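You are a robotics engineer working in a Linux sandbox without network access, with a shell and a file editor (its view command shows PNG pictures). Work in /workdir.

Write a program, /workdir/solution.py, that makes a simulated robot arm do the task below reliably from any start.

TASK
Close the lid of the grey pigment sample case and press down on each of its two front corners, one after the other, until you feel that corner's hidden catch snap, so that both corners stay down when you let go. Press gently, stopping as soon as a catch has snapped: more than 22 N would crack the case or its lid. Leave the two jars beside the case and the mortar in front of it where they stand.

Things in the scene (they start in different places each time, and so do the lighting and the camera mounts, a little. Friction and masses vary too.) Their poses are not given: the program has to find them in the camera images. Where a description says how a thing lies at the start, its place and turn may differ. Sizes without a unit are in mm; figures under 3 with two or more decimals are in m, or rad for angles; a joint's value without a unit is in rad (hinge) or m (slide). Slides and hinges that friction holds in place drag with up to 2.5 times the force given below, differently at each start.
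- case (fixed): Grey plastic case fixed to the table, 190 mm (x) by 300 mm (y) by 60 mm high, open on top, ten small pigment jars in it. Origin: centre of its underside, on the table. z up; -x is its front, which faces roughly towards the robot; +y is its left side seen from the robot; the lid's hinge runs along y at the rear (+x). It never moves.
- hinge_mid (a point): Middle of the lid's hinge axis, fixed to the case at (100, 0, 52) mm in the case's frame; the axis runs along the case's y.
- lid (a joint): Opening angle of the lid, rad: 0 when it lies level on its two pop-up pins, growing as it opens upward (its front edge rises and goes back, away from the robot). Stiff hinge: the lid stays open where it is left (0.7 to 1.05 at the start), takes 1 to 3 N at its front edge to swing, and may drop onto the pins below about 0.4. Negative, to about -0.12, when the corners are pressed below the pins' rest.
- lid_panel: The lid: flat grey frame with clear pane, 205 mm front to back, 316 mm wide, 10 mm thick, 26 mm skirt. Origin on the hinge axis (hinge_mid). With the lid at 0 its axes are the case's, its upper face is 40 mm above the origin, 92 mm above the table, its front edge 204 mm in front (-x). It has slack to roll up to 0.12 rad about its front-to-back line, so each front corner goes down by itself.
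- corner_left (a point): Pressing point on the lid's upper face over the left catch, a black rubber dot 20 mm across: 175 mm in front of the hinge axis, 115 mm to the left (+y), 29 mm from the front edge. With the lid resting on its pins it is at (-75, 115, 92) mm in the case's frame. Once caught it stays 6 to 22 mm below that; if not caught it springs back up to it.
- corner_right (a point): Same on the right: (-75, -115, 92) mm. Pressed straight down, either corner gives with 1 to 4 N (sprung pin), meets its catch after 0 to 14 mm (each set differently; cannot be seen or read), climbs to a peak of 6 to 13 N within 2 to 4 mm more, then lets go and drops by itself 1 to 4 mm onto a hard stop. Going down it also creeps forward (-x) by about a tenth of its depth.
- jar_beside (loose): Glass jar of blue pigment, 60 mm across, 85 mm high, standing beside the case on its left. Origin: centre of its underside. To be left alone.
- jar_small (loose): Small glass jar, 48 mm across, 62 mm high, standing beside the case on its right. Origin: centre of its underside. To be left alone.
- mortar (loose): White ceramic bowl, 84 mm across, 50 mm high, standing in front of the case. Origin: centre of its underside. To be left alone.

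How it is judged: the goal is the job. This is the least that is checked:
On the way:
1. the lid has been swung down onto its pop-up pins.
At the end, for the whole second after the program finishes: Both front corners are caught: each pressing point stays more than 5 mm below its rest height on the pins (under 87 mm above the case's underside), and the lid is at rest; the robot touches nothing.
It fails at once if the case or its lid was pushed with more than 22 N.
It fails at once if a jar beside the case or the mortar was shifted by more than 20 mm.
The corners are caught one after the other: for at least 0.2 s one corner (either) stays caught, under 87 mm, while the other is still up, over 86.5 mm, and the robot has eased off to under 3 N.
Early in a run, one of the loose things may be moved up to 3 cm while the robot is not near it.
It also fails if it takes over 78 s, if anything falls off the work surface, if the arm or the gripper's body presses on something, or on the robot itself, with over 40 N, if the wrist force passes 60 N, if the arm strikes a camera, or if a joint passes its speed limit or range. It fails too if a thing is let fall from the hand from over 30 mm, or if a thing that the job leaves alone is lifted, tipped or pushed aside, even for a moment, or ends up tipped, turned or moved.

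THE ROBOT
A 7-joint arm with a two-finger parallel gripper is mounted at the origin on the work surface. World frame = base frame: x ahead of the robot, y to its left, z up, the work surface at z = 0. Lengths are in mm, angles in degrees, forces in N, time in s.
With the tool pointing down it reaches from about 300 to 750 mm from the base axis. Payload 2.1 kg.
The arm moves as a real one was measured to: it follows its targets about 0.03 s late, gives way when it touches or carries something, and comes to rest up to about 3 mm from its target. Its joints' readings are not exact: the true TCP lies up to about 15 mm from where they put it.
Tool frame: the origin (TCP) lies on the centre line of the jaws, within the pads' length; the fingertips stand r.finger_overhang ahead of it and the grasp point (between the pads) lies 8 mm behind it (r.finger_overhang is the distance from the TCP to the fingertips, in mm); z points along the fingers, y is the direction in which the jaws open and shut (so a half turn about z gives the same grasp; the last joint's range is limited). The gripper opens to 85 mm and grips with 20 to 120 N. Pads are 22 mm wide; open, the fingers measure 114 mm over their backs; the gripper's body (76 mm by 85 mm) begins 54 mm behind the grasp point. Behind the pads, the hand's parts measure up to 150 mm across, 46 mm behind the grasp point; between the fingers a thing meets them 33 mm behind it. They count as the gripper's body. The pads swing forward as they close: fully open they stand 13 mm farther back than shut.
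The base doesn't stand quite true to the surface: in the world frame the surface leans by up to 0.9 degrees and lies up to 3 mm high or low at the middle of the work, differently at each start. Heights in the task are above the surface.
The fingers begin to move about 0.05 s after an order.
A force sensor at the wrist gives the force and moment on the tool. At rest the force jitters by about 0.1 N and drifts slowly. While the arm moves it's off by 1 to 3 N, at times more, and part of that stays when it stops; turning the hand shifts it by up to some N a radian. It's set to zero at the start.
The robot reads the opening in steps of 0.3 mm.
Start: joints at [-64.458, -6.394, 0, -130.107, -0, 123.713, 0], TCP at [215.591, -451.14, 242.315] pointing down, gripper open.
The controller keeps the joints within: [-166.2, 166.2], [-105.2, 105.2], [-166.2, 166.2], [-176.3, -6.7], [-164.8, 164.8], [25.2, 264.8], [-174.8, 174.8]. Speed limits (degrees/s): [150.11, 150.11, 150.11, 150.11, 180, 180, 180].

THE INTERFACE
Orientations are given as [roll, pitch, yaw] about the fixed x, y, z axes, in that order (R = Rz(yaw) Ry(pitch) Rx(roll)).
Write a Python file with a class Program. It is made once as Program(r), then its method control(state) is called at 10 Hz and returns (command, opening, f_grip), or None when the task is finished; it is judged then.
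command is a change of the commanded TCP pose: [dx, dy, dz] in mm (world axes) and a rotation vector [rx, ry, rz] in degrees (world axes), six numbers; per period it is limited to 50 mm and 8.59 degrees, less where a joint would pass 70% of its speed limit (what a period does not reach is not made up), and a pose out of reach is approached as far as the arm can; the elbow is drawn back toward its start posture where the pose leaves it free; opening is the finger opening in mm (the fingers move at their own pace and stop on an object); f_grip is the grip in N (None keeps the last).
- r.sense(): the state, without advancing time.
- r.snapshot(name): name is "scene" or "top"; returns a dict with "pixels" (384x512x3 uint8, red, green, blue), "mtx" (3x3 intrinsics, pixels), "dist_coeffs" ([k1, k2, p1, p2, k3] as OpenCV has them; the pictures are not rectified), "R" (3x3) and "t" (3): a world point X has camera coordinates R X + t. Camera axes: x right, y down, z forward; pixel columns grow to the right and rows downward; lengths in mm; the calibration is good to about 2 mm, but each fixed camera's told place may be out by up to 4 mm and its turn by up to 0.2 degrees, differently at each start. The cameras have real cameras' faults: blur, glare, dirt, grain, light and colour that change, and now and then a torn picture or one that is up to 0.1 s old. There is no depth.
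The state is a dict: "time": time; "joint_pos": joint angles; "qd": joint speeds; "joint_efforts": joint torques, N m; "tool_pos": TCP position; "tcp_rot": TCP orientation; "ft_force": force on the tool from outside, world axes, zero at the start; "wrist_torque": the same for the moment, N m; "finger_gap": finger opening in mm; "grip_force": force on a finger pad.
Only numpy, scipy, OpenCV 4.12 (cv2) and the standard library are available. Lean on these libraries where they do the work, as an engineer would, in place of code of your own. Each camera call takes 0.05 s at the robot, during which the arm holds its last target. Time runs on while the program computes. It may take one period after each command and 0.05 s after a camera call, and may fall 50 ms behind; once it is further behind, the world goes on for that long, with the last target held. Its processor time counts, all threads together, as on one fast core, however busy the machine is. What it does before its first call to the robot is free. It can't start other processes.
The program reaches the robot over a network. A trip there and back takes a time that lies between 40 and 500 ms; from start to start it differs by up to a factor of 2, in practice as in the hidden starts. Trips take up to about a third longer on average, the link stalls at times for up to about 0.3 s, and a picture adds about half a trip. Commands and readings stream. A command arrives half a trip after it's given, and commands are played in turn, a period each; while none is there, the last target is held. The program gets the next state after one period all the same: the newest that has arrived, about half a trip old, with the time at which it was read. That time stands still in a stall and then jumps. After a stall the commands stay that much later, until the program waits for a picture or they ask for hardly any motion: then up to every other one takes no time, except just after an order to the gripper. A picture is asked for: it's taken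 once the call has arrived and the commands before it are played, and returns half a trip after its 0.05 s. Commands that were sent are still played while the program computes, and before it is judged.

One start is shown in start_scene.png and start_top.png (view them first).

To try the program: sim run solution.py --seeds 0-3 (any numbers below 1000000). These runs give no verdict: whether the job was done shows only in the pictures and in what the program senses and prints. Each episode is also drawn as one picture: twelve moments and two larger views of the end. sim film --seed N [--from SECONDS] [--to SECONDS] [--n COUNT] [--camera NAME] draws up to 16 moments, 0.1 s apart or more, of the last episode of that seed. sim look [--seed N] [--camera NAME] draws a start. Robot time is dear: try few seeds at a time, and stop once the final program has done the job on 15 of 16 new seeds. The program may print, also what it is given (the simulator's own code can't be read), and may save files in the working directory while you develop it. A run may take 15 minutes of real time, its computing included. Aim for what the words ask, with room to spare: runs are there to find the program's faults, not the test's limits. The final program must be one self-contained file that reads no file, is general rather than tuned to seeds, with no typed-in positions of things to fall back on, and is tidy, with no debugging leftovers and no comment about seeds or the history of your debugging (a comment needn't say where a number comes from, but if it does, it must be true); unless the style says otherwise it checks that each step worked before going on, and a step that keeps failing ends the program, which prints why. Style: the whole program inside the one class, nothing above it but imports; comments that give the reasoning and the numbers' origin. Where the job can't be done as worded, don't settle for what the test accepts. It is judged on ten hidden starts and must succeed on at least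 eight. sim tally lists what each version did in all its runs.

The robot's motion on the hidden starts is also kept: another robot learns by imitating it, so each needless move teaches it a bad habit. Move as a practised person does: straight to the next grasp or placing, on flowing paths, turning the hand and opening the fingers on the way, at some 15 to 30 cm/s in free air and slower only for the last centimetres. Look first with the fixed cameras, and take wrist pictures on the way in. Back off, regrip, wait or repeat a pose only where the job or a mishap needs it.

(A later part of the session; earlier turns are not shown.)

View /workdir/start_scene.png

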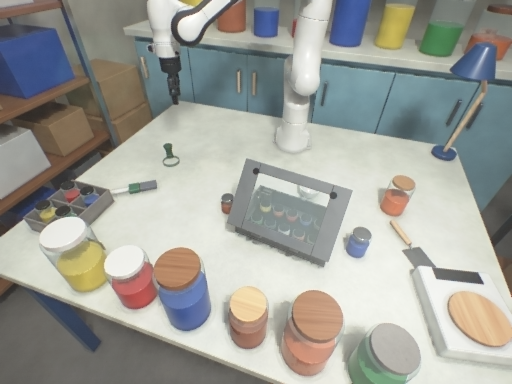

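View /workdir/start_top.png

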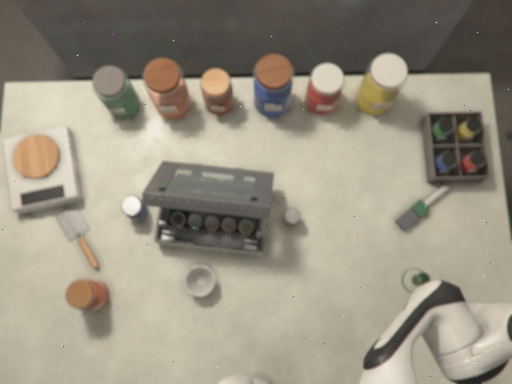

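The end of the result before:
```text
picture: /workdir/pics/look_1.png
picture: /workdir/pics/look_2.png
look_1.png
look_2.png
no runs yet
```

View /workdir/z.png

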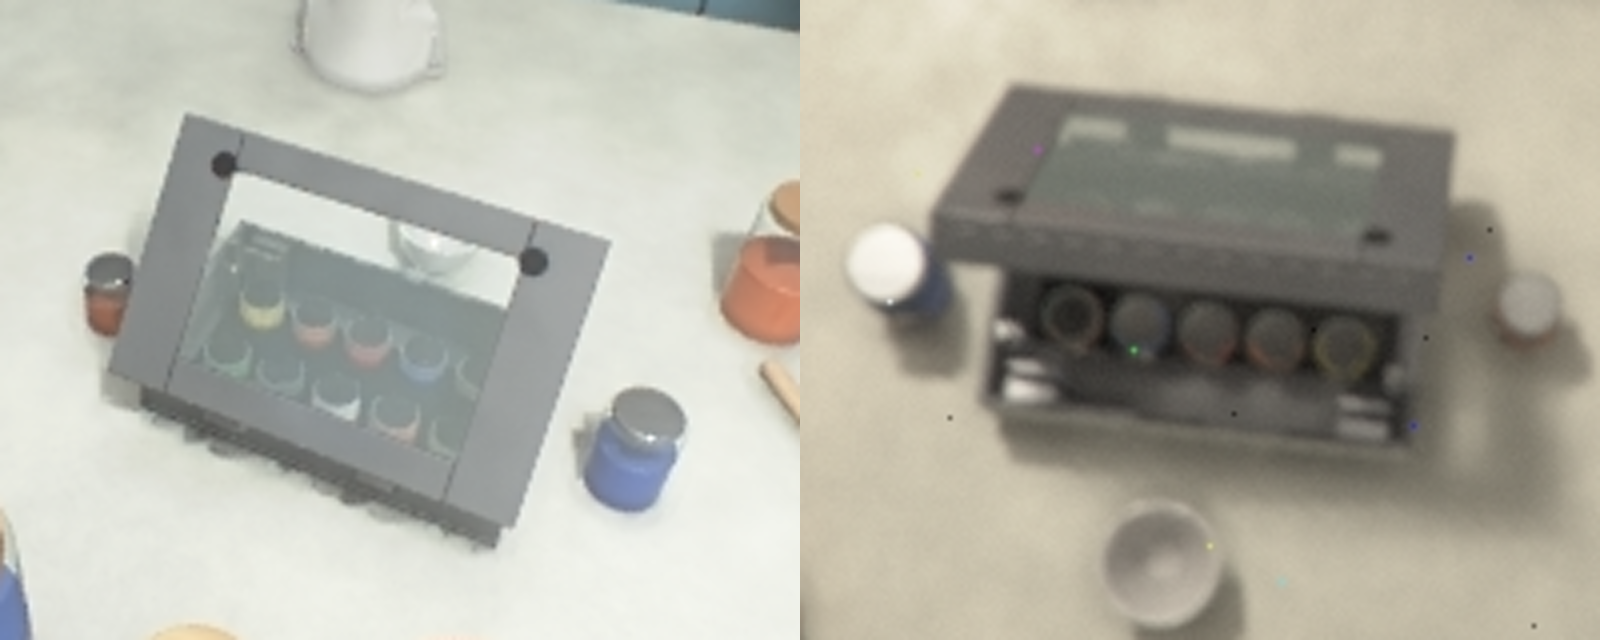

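```bash
cd /workdir; mkdir -p data; cat > grab.py <<'E'
import numpy as np, pickle, time, os
class Program:
    def __init__(s,r):
        s.r=r
        d={'state':r.sense(),'over':r.finger_overhang,'pics':[]}
        for k in range(2):
            for n in ('scene','top'):
                d['pics'].append((n,r.snapshot(n)))
                print(n,r.sense()['time'])
        print(d['state'],d['over'],[a for a in dir(r) if not a.startswith('_')])
        for n,p in d['pics'][:2]:
            print(n,{k:v for k,v in p.items() if k!='pixels'}, -np.array(p['R']).T@p['t'])
        pickle.dump(d,open('data/g_%d.pkl'%(time.time_ns()),'wb'))
    def control(s,st): return None
E
sim run grab.py --seeds 0-1; ls data pics
```

View /workdir/pics/look_1.png

```text
seed 0: ran (1.81 s)
  peaks (forces smoothed over 0.04 s; joint_speed as a share of its limit): {'wrist_N': 0.04, 'joint_speed': 0.0}
  printed:
    scene 0.1
    top 0.2167
    scene 0.3583
    top 0.4833
    {'time': 0.0, 'joint_pos': array([-6.44578139e+01, -6.40307173e+00,  1.23160297e-04, -1.30209550e+02,
           -3.55505895e-03,  1.23735528e+02,  1.25248086e-04]), 'qd': array([-0.12826665, -0.08021412, -0.09544559, -0.02791356,  0.07539443,
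            0.18484178, -0.01701709]), 'joint_efforts': array([ -0.10177808, -27.15867599,  -0.1917386 ,  23.60479144,
             0.66784092,   2.58892199,   0.11055771]), 'tool_pos': array([ 215.3144629, -450.5848965,  241.6180229]), 'tcp_rot': array([ 1.79997032e+02,  7.09506156e-02, -6.44558425e+01]), 'ft_force': array([0., 0., 0.]), 'wrist_torque': array([-0.00225132, -0.00145624, -0.00338634]), 'grip_force': 0.0, 'finger_gap': 85.39999999999999} 11.0 ['PlanningError', 'finger_overhang', 'sense', 'snapshot']
    scene {'mtx': array([[278.93333333,   0.        , 255.76666667],
           [  0.        , 278.93333333, 191.76666667],
           [  0.        ,   0.        ,   1.        ]]), 'dist_coeffs': array([0., 0., 0., 0., 0.]), 'R': array([[-0.29483995,  0.95544461,  0.01396463],
           [ 0.65955102,  0.21406159, -0.72053458],
           [-0.69142017, -0.20323199, -0.69327837]]), 't': array([ 152.88658995, -226.10488494, 1326.85423952])} [1111.61856717  171.98493474  754.82795699]
    top {'mtx': array([[491.62666667,   0.        , 260.72666667],
           [  0.        , 491.62666667, 203.44666667],
           [  0.        ,   0.        ,   1.        ]]), 'dist_coeffs': array([-0.0057,  0.    ,  0.    ,  0.    ,  0.    ]), 'R': array([[-0.02223926, -0.9996988 , -0.01037937],
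           [-0.97830494,  0.02389992, -0.20578686],
           [ 0.20597294,  0.00557764, -0.97854179]]), 't': array([ -10.3814587 ,  530.81724978, 1327.24745659])} [ 245.69320212  -30.4677287  1407.89456506]
seed 1: ran (1.82 s)
  peaks (forces smoothed over 0.04 s; joint_speed as a share of its limit): {'wrist_N': 0.03, 'joint_speed': 0.0}
  printed:
    scene 0.1083
    top 0.2417
    scene 0.3667
    top 0.5
    {'time': 0.0, 'joint_pos': array([-6.44577526e+01, -6.40289037e+00,  1.04154369e-05, -1.30209547e+02,
           -3.44402820e-03,  1.23735723e+02, -3.82891424e-05]), 'qd': array([-0.11246326, -0.00017035,  0.13308443,  0.12377923,  0.08376322,
            0.10957441,  0.06402046]), 'joint_efforts': array([  0.30364191, -27.22288489,   0.25593251,  23.59377387,
             0.68467625,   2.58784282,   0.10998016]), 'tool_pos': array([ 215.31467044, -450.58552295,  241.61676861]), 'tcp_rot': array([ 1.79997137e+02,  7.09331779e-02, -6.44557913e+01]), 'ft_force': array([0., 0., 0.]), 'wrist_torque': array([ 0.00334167, -0.0076456 ,  0.00226203]), 'grip_force': 0.0, 'finger_gap': 85.39999999999999} 11.0 ['PlanningError', 'finger_overhang', 'sense', 'snapshot']
    scene {'mtx': array([[278.93333333,   0.        , 255.76666667],
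           [  0.        , 278.93333333, 191.76666667],
           [  0.        ,   0.        ,   1.        ]]), 'dist_coeffs': array([0., 0., 0., 0., 0.]), 'R': array([[-0.2483151 ,  0.96864905,  0.00765658],
           [ 0.64318292,  0.17078124, -0.74642448],
           [-0.72433096, -0.18042388, -0.66542609]]), 't': array([ 123.57201078, -219.99319739, 1312.12071276])} [1122.59032425  154.61071477  707.96490336]
    top {'mtx': array([[491.62666667,   0.        , 260.72666667],
           [  0.        , 491.62666667, 203.44666667],
           [  0.        ,   0.        ,   1.        ]]), 'dist_coeffs': array([-0.0057,  0.    ,  0.    ,  0.    ,  0.    ]), 'R': array([[-0.03858617, -0.99923895, -0.00571211],
           [-0.97908165,  0.03894939, -0.19970494],
           [ 0.19977544, -0.00211323, -0.97983943]]), 't': array([   9.68388859,  528.2463961 , 1353.48081085])} [ 247.17779325   -8.03813894 1431.74259728]
2 run
data:
g_1799217616174863211.pkl
g_1799217617757476740.pkl

pics:
look_1.png
look_2.png
```

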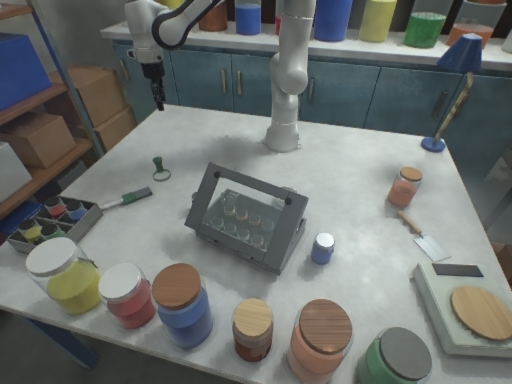

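```bash
cd /workdir; sed -i '/print/d;/for n,p in d/d' grab.py; sim run grab.py --seeds 2-13 | grep -c ran; cat > mont.py <<'E'
import pickle,glob,cv2,numpy as np
fs=sorted(glob.glob('data/g_*'))
for c,(y0,y1,x0,x1) in enumerate([(120,300,170,390),(110,330,90,370)]):
    T=[]
    for f in fs:
        d=pickle.load(open(f,'rb')); T.append(cv2.resize(d['pics'][c][1]['pixels'][y0:y1,x0:x1,::-1],(440,360),interpolation=cv2.INTER_CUBIC))
    while len(T)%4: T.append(T[0]*0)
    cv2.imwrite(f'm{c}.png',np.vstack([np.hstack(T[i:i+4]) for i in range(0,len(T),4)]))
E
python3 mont.py; ls data | wc -l; ls pics
```

View /workdir/m0.png

View /workdir/m1.png

```text
12
14
look_1.png
look_2.png
```

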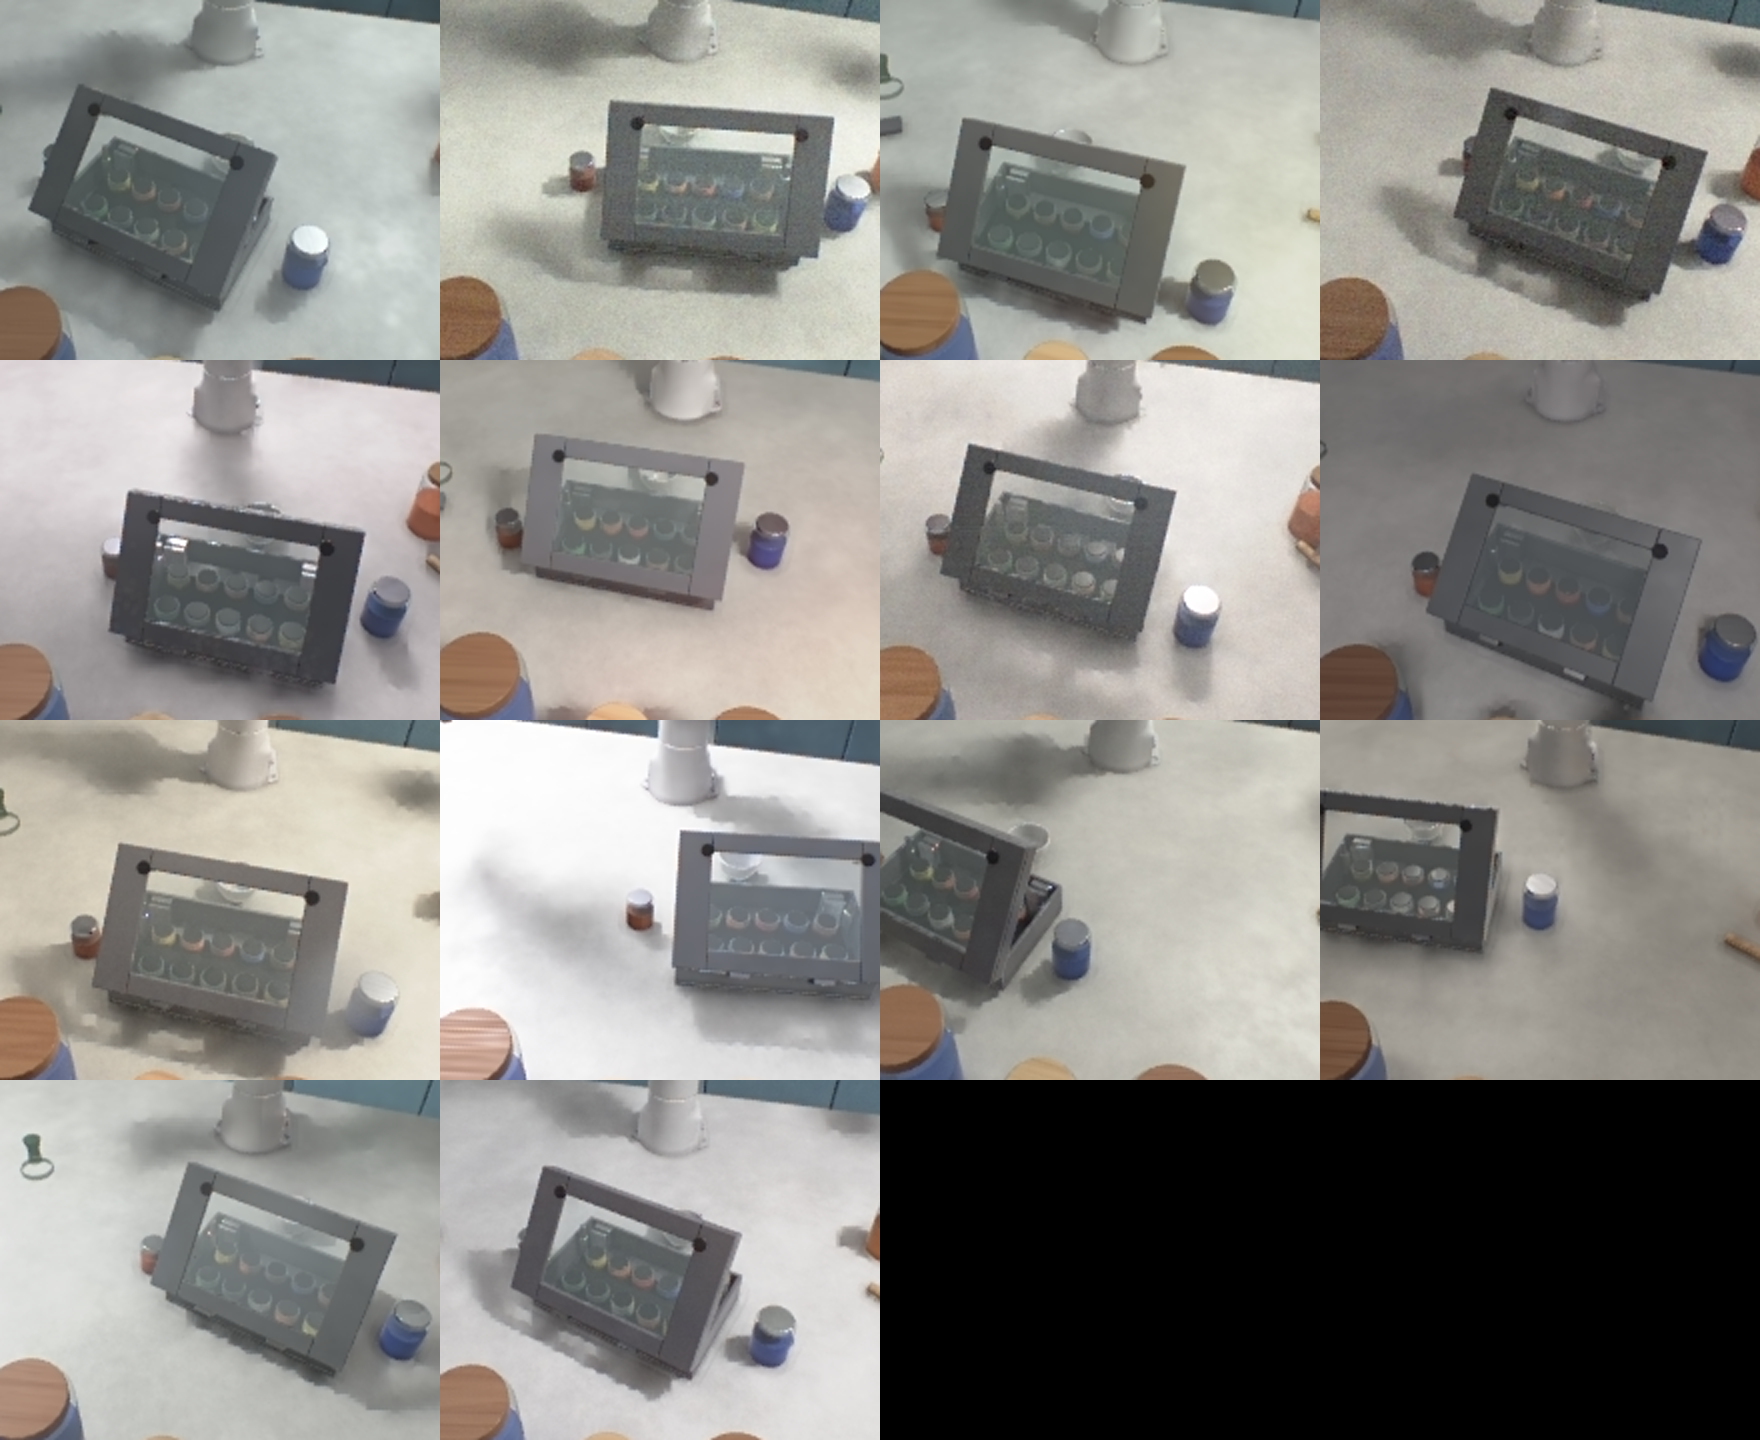

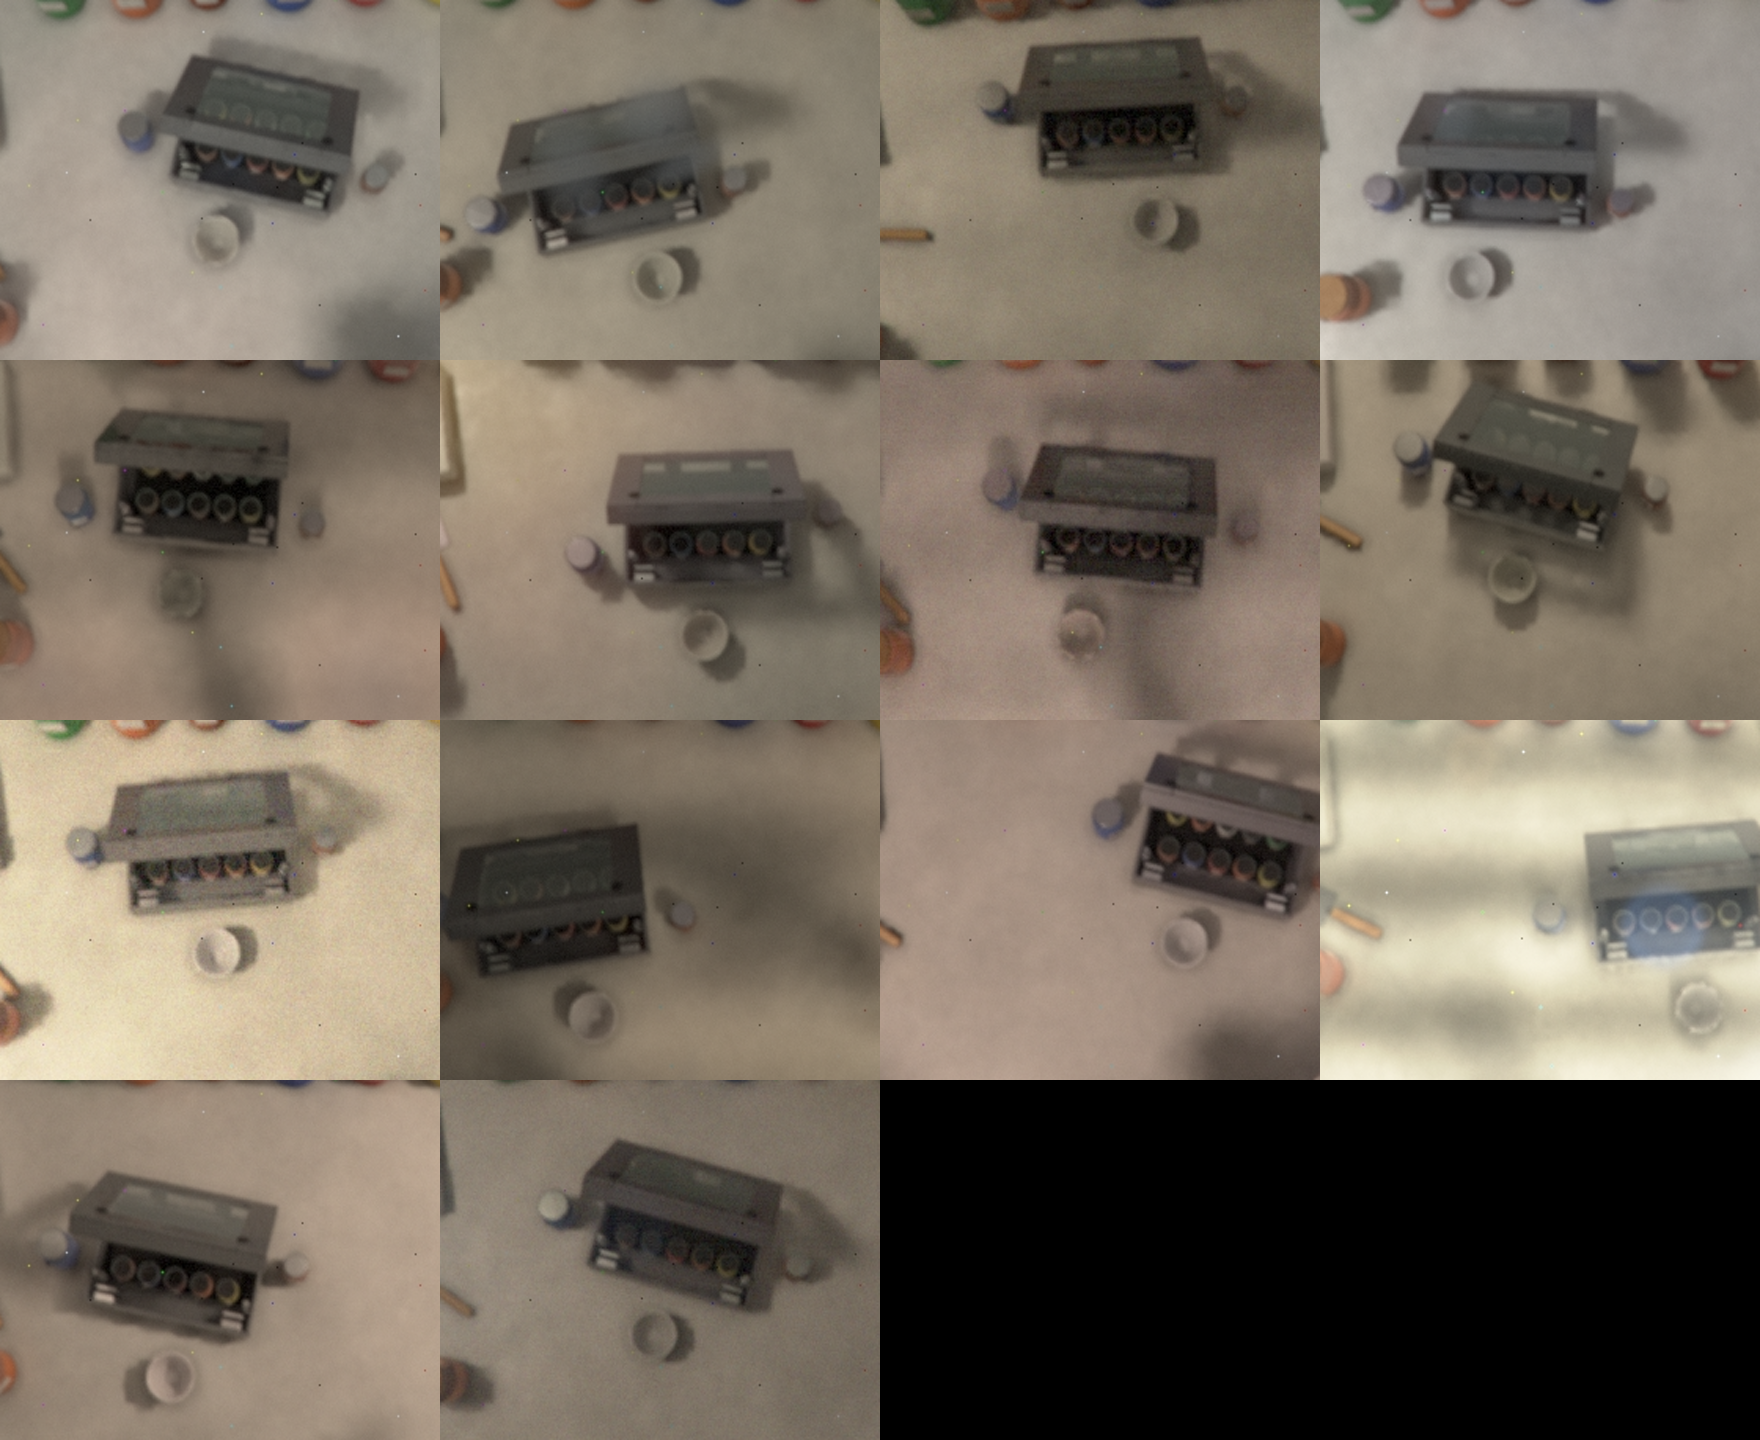

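```bash
cd /workdir; cat > vis.py <<'E'
import numpy as np, cv2, pickle, glob, time
from scipy.optimize import least_squares
def lid_to_world(pose,P):
    pose=np.asarray(pose); x,y,yaw,a=[pose[...,i,None] for i in range(4)]
    u=100+P[:,0]*np.cos(a)+P[:,2]*np.sin(a); z=52-P[:,0]*np.sin(a)+P[:,2]*np.cos(a)
    return np.stack([x+u*np.cos(yaw)-P[:,1]*np.sin(yaw),y+u*np.sin(yaw)+P[:,1]*np.cos(yaw),z],-1)
def proj(p,X):
    c=X@p['R'].T+p['t']; n=c[...,:2]/c[...,2:]
    n=n*(1+p['dist_coeffs'][0]*(n*n).sum(-1,keepdims=True))
    return n*np.diag(p['mtx'])[:2]+p['mtx'][:2,2]
def samp(im,uv):
    uv=uv.astype(np.float32); return cv2.remap(im,uv.reshape(-1,uv.shape[-2],2),None,cv2.INTER_LINEAR,borderMode=cv2.BORDER_REPLICATE).reshape(uv.shape[:-1]+im.shape[2:])
def logim(p,s): return cv2.GaussianBlur(np.log(cv2.cvtColor(p['pixels'],cv2.COLOR_RGB2GRAY).astype(np.float32)+8),(0,0),s)
def edge(a,b,n,nrm):
    P=np.linspace(a,b,n+2)[1:-1]; return P,np.tile(nrm,(n,1))
def cat(E): return np.vstack([e[0] for e in E]).astype(float),np.vstack([e[1] for e in E]).astype(float)
def outline(n): return cat([edge((-204,-158,40),(-204,158,40),n,(-1,0,0)),edge((-204,158,40),(1,158,40),n,(0,1,0)),edge((-204,-158,40),(1,-158,40),n,(0,-1,0))])
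if __name__=='__main__':
  out=[];poses=[]
  for f in sorted(glob.glob('data/g_*')):
    d=pickle.load(open(f,'rb')); sc,tp=d['pics'][0][1],d['pics'][1][1]
    t=time.time()
    P,N=outline(4); im=logim(sc,2)
    G=np.stack(np.meshgrid(np.arange(400,760,15),np.arange(-300,301,15),np.radians(np.arange(-30,31,5)),[.72,.87,1.02],indexing='ij'),-1).reshape(-1,4)
    S=[]
    for g in np.array_split(G,4):
        S.append(np.minimum(samp(im,proj(sc,lid_to_world(g,P+16*N)))-samp(im,proj(sc,lid_to_world(g,P-16*N))),.4).mean(1))
    pose=G[np.argmax(np.concatenate(S))]
    im=logim(sc,.7);P,N=outline(14)
    for w in (20,10,5):
        s=np.linspace(-w,w,41)
        uv=np.stack([proj(sc,lid_to_world(pose,P+k*N)) for k in s],1)
        g=np.gradient(samp(im,uv),axis=1); k=g.argmax(1); q=uv[np.arange(len(P)),k]
        def res(p):
            a=proj(sc,lid_to_world(p,P)); T=proj(sc,lid_to_world(p,P+np.cross(N,[0,0,1])))-a; T/=np.linalg.norm(T,axis=1)[:,None]
            e=q-a; return e[:,0]*T[:,1]-e[:,1]*T[:,0]
        r=least_squares(res,pose,loss='cauchy',f_scale=.5,x_scale=[1,1,.005,.005]); pose=r.x
    print(np.round(pose,3),np.median(abs(r.fun)).round(2),time.time()-t); poses.append(pose)
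    X,Y=np.meshgrid(np.arange(-230,30,.5),np.arange(-190,190,.5),indexing='ij')
    out.append(samp(sc['pixels'],proj(sc,lid_to_world(pose,np.c_[X.ravel(),Y.ravel(),X.ravel()*0+40])).reshape(X.shape+(2,))).astype(float))
  np.save('poses.npy',poses)
  m=np.mean(out,0); cv2.imwrite('z.png',m[...,::-1]*1.3)
  g=m.mean(2)
  from scipy.signal import find_peaks
  for prof,o in ((g[:,300:460].mean(1),-230),(g[130:200].mean(0),-190),(g[200:380].mean(0),-190)):
    dd=np.gradient(prof); k,_=find_peaks(abs(dd),height=.6); print([(o+i/2,round(dd[i],1)) for i in k])
  T=[]
  for f,pose in zip(sorted(glob.glob('data/g_*')),poses):
    tp=pickle.load(open(f,'rb'))['pics'][1][1]
    c=proj(tp,np.array([*pose[:2],100.])).astype(int); im=cv2.resize(tp['pixels'][c[1]-55:c[1]+55,c[0]-80:c[0]+80,::-1],None,fx=3,fy=3,interpolation=cv2.INTER_CUBIC).copy()
    def dr(W,col): cv2.polylines(im,[(((proj(tp,W)-c+[80,55]+.5)*3-.5)).round().astype(np.int32)],True,col,1)
    dr(lid_to_world(pose,np.array([[-204,-158,40],[-204,158,40],[1,158,40],[1,-158,40.]])),(0,255,0))
    dr(lid_to_world(pose,np.array([[-204,-158,4],[-204,158,4.]])),(0,0,255))
    dr(lid_to_world([*pose[:3],0],np.array([[-195,-150,8],[-195,150,8],[-195,150,-52],[-195,-150,-52.]])),(255,0,0))
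    T.append(im)
  cv2.imwrite('m1.png',np.vstack([np.hstack(T[i:i+4]) for i in range(0,12,4)]))
E
python3 vis.py
```

View /workdir/z.png

View /workdir/m1.png

```text
[ 5.58706e+02 -3.95300e+00 -2.67000e-01  7.11000e-01] 0.23 0.2075655460357666
[4.61740e+02 1.41882e+02 1.99000e-01 1.02700e+00] 0.28 0.18653225898742676
[ 6.04793e+02  2.64460e+01 -2.90000e-02  7.90000e-01] 0.22 0.17146086692810059
[ 5.04901e+02  1.22248e+02 -1.15000e-01  8.55000e-01] 0.16 0.17962884902954102
[ 5.62177e+02  1.28949e+02 -1.00000e-03  9.77000e-01] 0.16 0.17731046676635742
[5.38328e+02 9.61700e+00 3.40000e-02 1.21400e+00] 0.59 0.1721949577331543
[ 5.16011e+02  2.46330e+01 -7.10000e-02  8.32000e-01] 0.24 0.16822028160095215
[ 5.78757e+02  1.06848e+02 -1.52000e-01  7.32000e-01] 0.15 0.17176604270935059
[5.83346e+02 9.46770e+01 3.90000e-02 7.09000e-01] 0.17 0.16547489166259766
[4.54096e+02 2.34479e+02 1.70000e-01 1.00000e+00] 0.22 0.1717548370361328
[ 5.67532e+02 -1.50031e+02 -1.87000e-01  9.99000e-01] 0.38 0.16857361793518066
[ 4.88577e+02 -1.56921e+02  1.11000e-01  9.92000e-01] 0.2 0.17110204696655273
[ 4.72103e+02  1.42762e+02 -1.99000e-01  9.43000e-01] 0.14 0.17781758308410645
[ 5.1249e+02  4.0724e+01 -2.8000e-01  9.6600e-01] 0.24 0.17708253860473633
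[(np.float64(-204.0), np.float64(-7.5)), (np.float64(-175.0), np.float64(5.8)), (np.float64(-143.5), np.float64(-2.0)), (np.float64(-28.0), np.float64(-1.3)), (np.float64(-23.5), np.float64(-0.6)), (np.float64(-1.0), np.float64(-0.9)), (np.float64(16.0), np.float64(1.0)), (np.float64(21.5), np.float64(0.8))]
[(np.float64(-158.0), np.float64(-9.6)), (np.float64(-106.5), np.float64(6.3)), (np.float64(-68.5), np.float64(-0.7)), (np.float64(-67.0), np.float64(-0.8)), (np.float64(-65.0), np.float64(-0.6)), (np.float64(108.0), np.float64(-5.3)), (np.float64(158.5), np.float64(8.4))]
[(np.float64(-158.0), np.float64(-5.6)), (np.float64(-106.5), np.float64(2.3)), (np.float64(108.5), np.float64(-1.7)), (np.float64(158.5), np.float64(6.0)), (np.float64(164.5), np.float64(-0.9))]
[ WARN:0@3.983] global loadsave.cpp:1063 imwrite_ Unsupported depth image for selected encoder is fallbacked to CV_8U.
```

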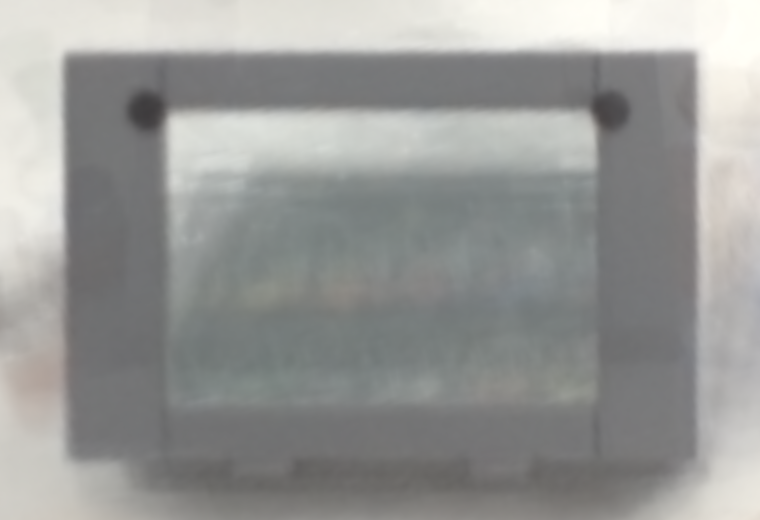

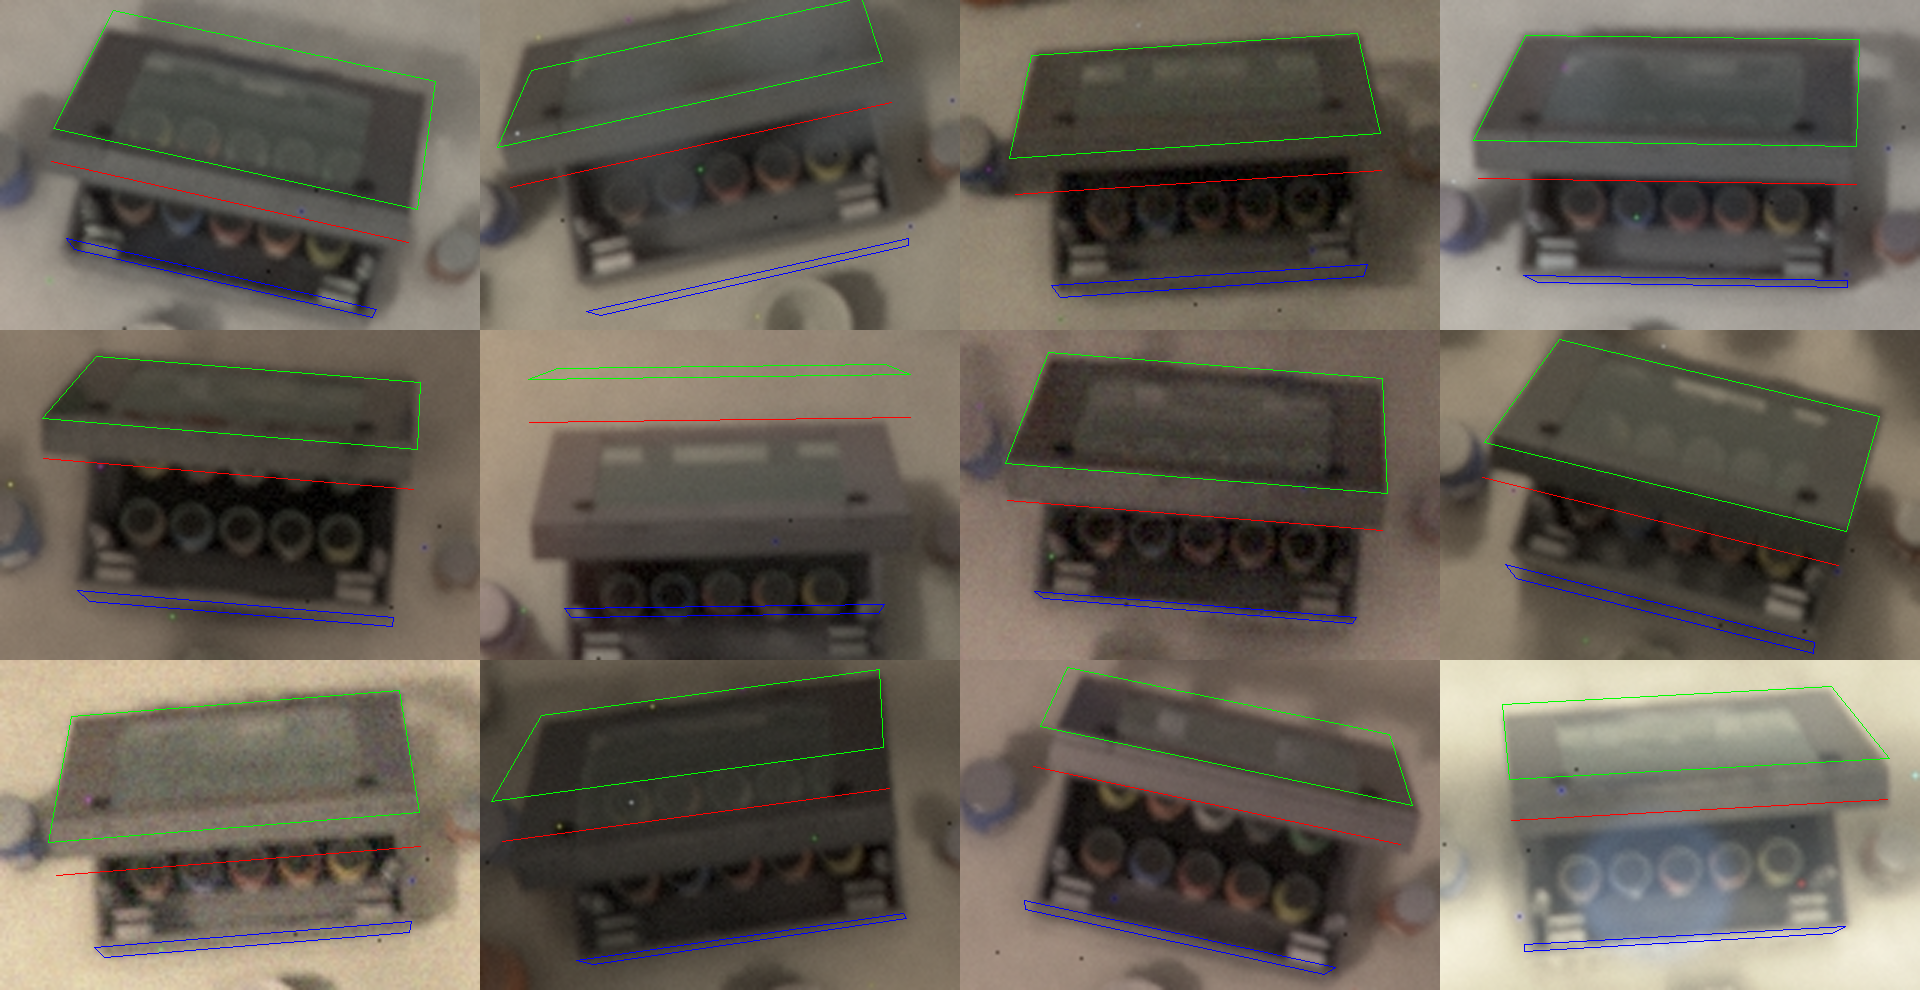

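```bash
cd /workdir; cat > vis2.py <<'E'
import cv2
import numpy as np
from scipy.optimize import least_squares
class V:
    HINGE = np.array([100.0, 0.0, 52.0])
    # Edges: (cameras, on the lid?, one end, other end, direction to the brighter side, depth of the wall below)
    EDGES = [
        ("scene", True, (-204, -158, 40), (-204, 158, 40), (-1, 0, 0), 36),
        ("scene top", True, (-204, 158, 40), (0, 158, 40), (0, 1, 0), 36),
        ("scene top", True, (-204, -158, 40), (0, -158, 40), (0, -1, 0), 36),
        ("scene", True, (-175, -100, 40), (-175, 100, 40), (1, 0, 0), 0),
        ("scene", True, (-165, 107, 40), (-28, 107, 40), (0, -1, 0), 0),
        ("scene", True, (-165, -107, 40), (-28, -107, 40), (0, 1, 0), 0),
        ("top", True, (0, -158, 40), (0, 158, 40), (1, 0, 0), 0),
        ("top", True, (-204, -140, 4), (-204, 140, 4), (0, 0, 1), 0),
        ("top", False, (-95, -150, 60), (-95, 150, 60), (-1, 0, 0), 60),
        ("top", False, (-95, 150, 60), (-35, 150, 60), (0, 1, 0), 60),
        ("top", False, (-95, -150, 60), (-35, -150, 60), (0, -1, 0), 60),
    ]
    def to_world(self, pose, pts, on_lid=True):
        x, y, yaw, angle = (np.asarray(pose)[..., i, None] for i in range(4))
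        u, v, w = np.asarray(pts, np.float32).reshape(-1,3).T
        c, s = np.cos(angle), np.sin(angle)
        u, w = np.where(on_lid, 100 + c*u + s*w, u), np.where(on_lid, 52 - s*u + c*w, w)
        c, s = np.cos(yaw), np.sin(yaw)
        return np.stack([x + c*u - s*v, y + s*u + c*v, w], -1)
    @staticmethod
    def project(pic, pts):
        pts=np.asarray(pts); T=pts.dtype
        cam = pts @ pic["R"].T.astype(T) + pic["t"].astype(T)
        ray = cam[..., :2] / cam[..., 2:]
        ray = ray*(1 + float(pic["dist_coeffs"][0]) * (ray ** 2).sum(-1, keepdims=True))
        return ray * np.diag(pic["mtx"])[:2].astype(T) + pic["mtx"][:2, 2].astype(T)
    @staticmethod
    def sample(img, uv):
        return cv2.remap(img, uv.astype(np.float32), None, cv2.INTER_LINEAR, borderMode=cv2.BORDER_REPLICATE)
    @staticmethod
    def shade(pic, blur):
        grey = cv2.cvtColor(pic["pixels"], cv2.COLOR_RGB2GRAY).astype(np.float32)
        return cv2.GaussianBlur(np.log(grey + 8), (0, 0), blur)
    def edge_points(self, name, pic, spacing, pose=None):
        rows=[]
        for cams,on_lid,a,b,out,wall in self.EDGES:
            if name not in cams: continue
            a,b,out=np.array([a,b,out],float)
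            if pose is not None:
                mid,ahead=self.to_world(pose,[(a+b)/2,(a+b)/2+out],on_lid)
                if (ahead-mid)@(-pic['R'].T@pic['t']-mid)>0: a[2]-=wall;b[2]-=wall
            L=np.linalg.norm(b-a); n=max(1,int(L/spacing))
            rows+=[[*(a+(b-a)*(i+.5)/n),*((b-a)/L),*out,on_lid] for i in range(n)]
        rows=np.array(rows)
        return rows[:,:3],rows[:,3:6],rows[:,6:9],rows[:,9]>0
    def coarse(self,pics):
        grid=np.stack(np.meshgrid(np.arange(380,721,16),np.arange(-320,321,16),np.radians(np.arange(-30,31,6)),[.72,.82,.92,1.02],indexing='ij'),-1).reshape(-1,4).astype(np.float32)
        score=np.zeros(len(grid))
        for name,pic in pics.items():
            img=self.shade(pic,2); P,_,N,L=self.edge_points(name,pic,70)
            step=np.concatenate([self.sample(img,self.project(pic,self.to_world(g,P+14*N,L)))-self.sample(img,self.project(pic,self.to_world(g,P-14*N,L))) for g in np.array_split(grid,4)])
            score=score+np.tanh(step/.25).mean(1)
            keep=np.argsort(-score)[:4000]; grid,score=grid[keep],score[keep]
        return grid[:6].astype(float),score[:6]
    def refine(self,pics,imgs,pose):
        x=np.r_[pose,np.zeros(4)]
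        for reach in (7,4,2.5):
            found=[]
            for i,(name,pic) in enumerate(pics.items()):
                P,T,N,L=self.edge_points(name,pic,14,x[:4])
                uv,t,n=(self.project(pic,self.to_world(x[:4],Q,L)) for Q in (P,P+T,P+N))
                nrm=(t-uv)[:,::-1]*[1,-1]; nrm*=(np.sign((nrm*(n-uv)).sum(1))/np.linalg.norm(nrm,axis=1))[:,None]
                s=np.arange(-reach,reach+.1,.25); uv=uv+x[4+2*i:6+2*i]
                line=uv[:,None]+s[:,None]*nrm[:,None]
                g=self.sample(imgs[name],line+nrm[:,None]*.75)-self.sample(imgs[name],line-nrm[:,None]*.75)
                k=g.argmax(1); ok=(g.max(1)>.03)&(k>0)&(k<len(s)-1)
                found.append((pic,P[ok],L[ok],nrm[ok],line[np.arange(len(k)),k][ok],len(k)))
            def res(x):
                e=[((self.project(pic,self.to_world(x[:4],P,L))+x[4+2*i:6+2*i]-q)*nrm).sum(1) for i,(pic,P,L,nrm,q,_) in enumerate(found)]
                return np.concatenate(e)
            def full(x):
                e=res(x); return np.r_[np.sign(e)*.7*np.sqrt(np.log1p((e/.7)**2)),x[4:]*1.0]
            x=least_squares(full,x,x_scale=[3,3,.015,.015,1,1,1,1],max_nfev=8).x
        e=abs(res(x))<1; n0=len(found[0][1])
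        return x,(e[:n0].sum()/found[0][5],e[n0:].sum()/found[1][5])
if __name__=='__main__':
  import glob,pickle,time
  v=V();T=[];T2=[]
  for f in sorted(glob.glob('data/g_*')):
    d=pickle.load(open(f,'rb'))
    for j in (0,2):
        pics=dict(d['pics'][j:j+2]); t=time.time()
        C,S=v.coarse(pics); t1=time.time()
        imgs={n:v.shade(p,.8) for n,p in pics.items()}
        R=[v.refine(pics,imgs,c) for c in C[:3]]
        x,q=max(R,key=lambda r:sum(r[1]))
        np.set_printoptions(suppress=True,linewidth=200)
        print(x.round(2),np.round(q,2),S[0].round(2),np.ptp([r[0][:4] for r in R],axis=0).round(2),round(t1-t,2),round(time.time()-t1,2))
    for i,(name,TT) in enumerate((('scene',T2),('top',T))):
        tp=pics[name];c=v.project(tp,np.array([*x[:2]+[20,0],100.])).astype(int); im=cv2.resize(tp['pixels'][c[1]-55:c[1]+55,c[0]-80:c[0]+80,::-1],None,fx=3,fy=3,interpolation=cv2.INTER_CUBIC).copy()
        P,_,_,L=v.edge_points(name,tp,14,x[:4])
        for p in v.project(tp,v.to_world(x[:4],np.vstack([P,[[-175,115,40],[-175,-115,40]]]),np.r_[L,True,True]))+x[4+2*i:6+2*i]: cv2.circle(im,tuple(((p-c+[80,55]+.5)*3-.5).round().astype(int)),1,(0,255,0),-1)
        TT.append(im)
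  for n,TT in (('m1',T),('m0',T2)):
    while len(TT)%4: TT.append(TT[0]*0)
    cv2.imwrite(n+'.png',np.vstack([np.hstack(TT[i:i+4]) for i in range(0,len(TT),4)]))
E
OMP_NUM_THREADS=1 python3 vis2.py
```

View /workdir/m1.png

```text
[548.57  -0.39  -0.26   0.74  -1.35   1.88  -0.97   1.7 ] [0.8  0.72] 1.77 [12.24  1.99  0.01  0.1 ] 0.14 0.16
[548.72  -0.32  -0.26   0.74  -1.34   1.84  -0.97   1.69] [0.79 0.68] 1.77 [12.05  2.26  0.01  0.1 ] 0.13 0.16
[482.64 145.87   0.2    0.93   0.17  -2.25  -0.46  -1.39] [0.95 0.96] 1.5 [0.25 0.18 0.   0.  ] 0.12 0.15
[482.98 146.18   0.2    0.93   0.07  -2.3   -0.43  -1.26] [0.91 0.97] 1.5 [0.07 0.05 0.   0.  ] 0.14 0.25
[601.84  24.36  -0.04   0.87   0.97   0.7    0.39  -0.79] [0.91 0.74] 1.62 [0.04 0.08 0.   0.  ] 0.17 0.27
[601.73  24.49  -0.04   0.87   0.97   0.74   0.37  -0.82] [0.91 0.79] 1.62 [0.14 0.05 0.   0.  ] 0.18 0.27
[509.79 122.48  -0.11   0.83  -0.13  -0.75  -0.52  -0.53] [0.95 0.65] 1.75 [0.28 0.03 0.   0.  ] 0.17 0.28
[509.97 122.37  -0.11   0.83  -0.1   -0.79  -0.46  -0.53] [0.93 0.62] 1.75 [0.09 0.13 0.   0.  ] 0.19 0.28
[566.9  131.08   0.01   0.94  -0.74   0.36  -0.61   0.35] [0.82 0.68] 1.76 [0.44 0.2  0.   0.  ] 0.17 0.27
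[566.78 130.83   0.01   0.95  -0.69   0.37  -0.62   0.29] [0.8 0.7] 1.76 [0.49 0.22 0.   0.01] 0.17 0.27
[481.47   8.32   0.05   0.92   0.57   0.93   0.33   0.29] [0.76 0.72] 1.14 [0.03 0.07 0.   0.  ] 0.17 0.28
[481.73   8.36   0.05   0.91   0.56   0.88   0.43   0.31] [0.76 0.7 ] 1.13 [0.17 0.1  0.   0.  ] 0.18 0.26
[511.48  25.12  -0.07   0.85  -0.31   0.65  -0.25   0.3 ] [0.94 0.63] 1.82 [0.2  0.23 0.   0.  ] 0.18 0.26
[511.33  25.08  -0.07   0.85  -0.28   0.64  -0.18   0.33] [0.94 0.66] 1.83 [0.11 0.1  0.   0.  ] 0.16 0.28
[579.97 105.22  -0.16   0.88   1.14  -1.41   0.86  -1.75] [0.67 0.64] 1.15 [ 1.01 35.03  0.01  0.15] 0.17 0.26
[579.87 105.2   -0.15   0.89   1.07  -1.43   0.84  -1.64] [0.67 0.63] 1.15 [ 1.31 35.35  0.    0.16] 0.19 0.27
[582.12  92.76   0.04   0.78   0.7    0.28   0.27  -0.53] [0.85 0.75] 1.52 [0.05 0.02 0.   0.  ] 0.18 0.28
[581.73  93.14   0.04   0.78   0.51   0.28   0.06  -0.5 ] [0.83 0.86] 1.52 [0.07 0.1  0.   0.  ] 0.19 0.23
[455.64 234.06   0.17   0.75   0.08   1.88  -0.03   0.89] [0.93 0.62] 1.64 [8.62 2.14 0.01 0.07] 0.19 0.27
[455.55 234.08   0.17   0.75   0.12   1.9   -0.02   0.9 ] [0.93 0.58] 1.61 [8.03 1.84 0.   0.06] 0.17 0.29
[ 558.51 -155.79   -0.22    1.02    0.58    0.75    0.64    0.39] [0.61 0.82] 1.73 [2.49 3.54 0.   0.09] 0.19 0.28
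[ 558.31 -155.99   -0.21    1.02    0.7     0.79    0.74    0.41] [0.61 0.86] 1.73 [2.77 3.01 0.01 0.09] 0.17 0.27
[ 484.76 -159.      0.13    0.96   -0.34    1.62    0.03    0.85] [0.8  0.74] 1.69 [8.13 1.18 0.   0.05] 0.11 0.13
[ 485.07 -159.1     0.13    0.96   -0.29    1.57    0.03    0.79] [0.8  0.74] 1.69 [7.19 1.1  0.   0.05] 0.11 0.12
[470.42 143.94  -0.19   0.96  -0.52   1.02  -0.78   0.39] [0.96 0.59] 1.41 [10.11  1.36  0.    0.06] 0.12 0.18
[470.58 143.93  -0.19   0.96  -0.51   0.97  -0.72   0.4 ] [0.96 0.58] 1.41 [9.71 1.56 0.   0.06] 0.11 0.13
[522.05  42.03  -0.28   0.98   0.19  -0.39  -0.33  -0.74] [0.76 0.85] 1.72 [0.11 0.2  0.   0.  ] 0.11 0.12
[521.88  42.04  -0.28   0.98   0.2   -0.42  -0.35  -0.74] [0.77 0.86] 1.72 [0.13 0.12 0.   0.  ] 0.11 0.12
```

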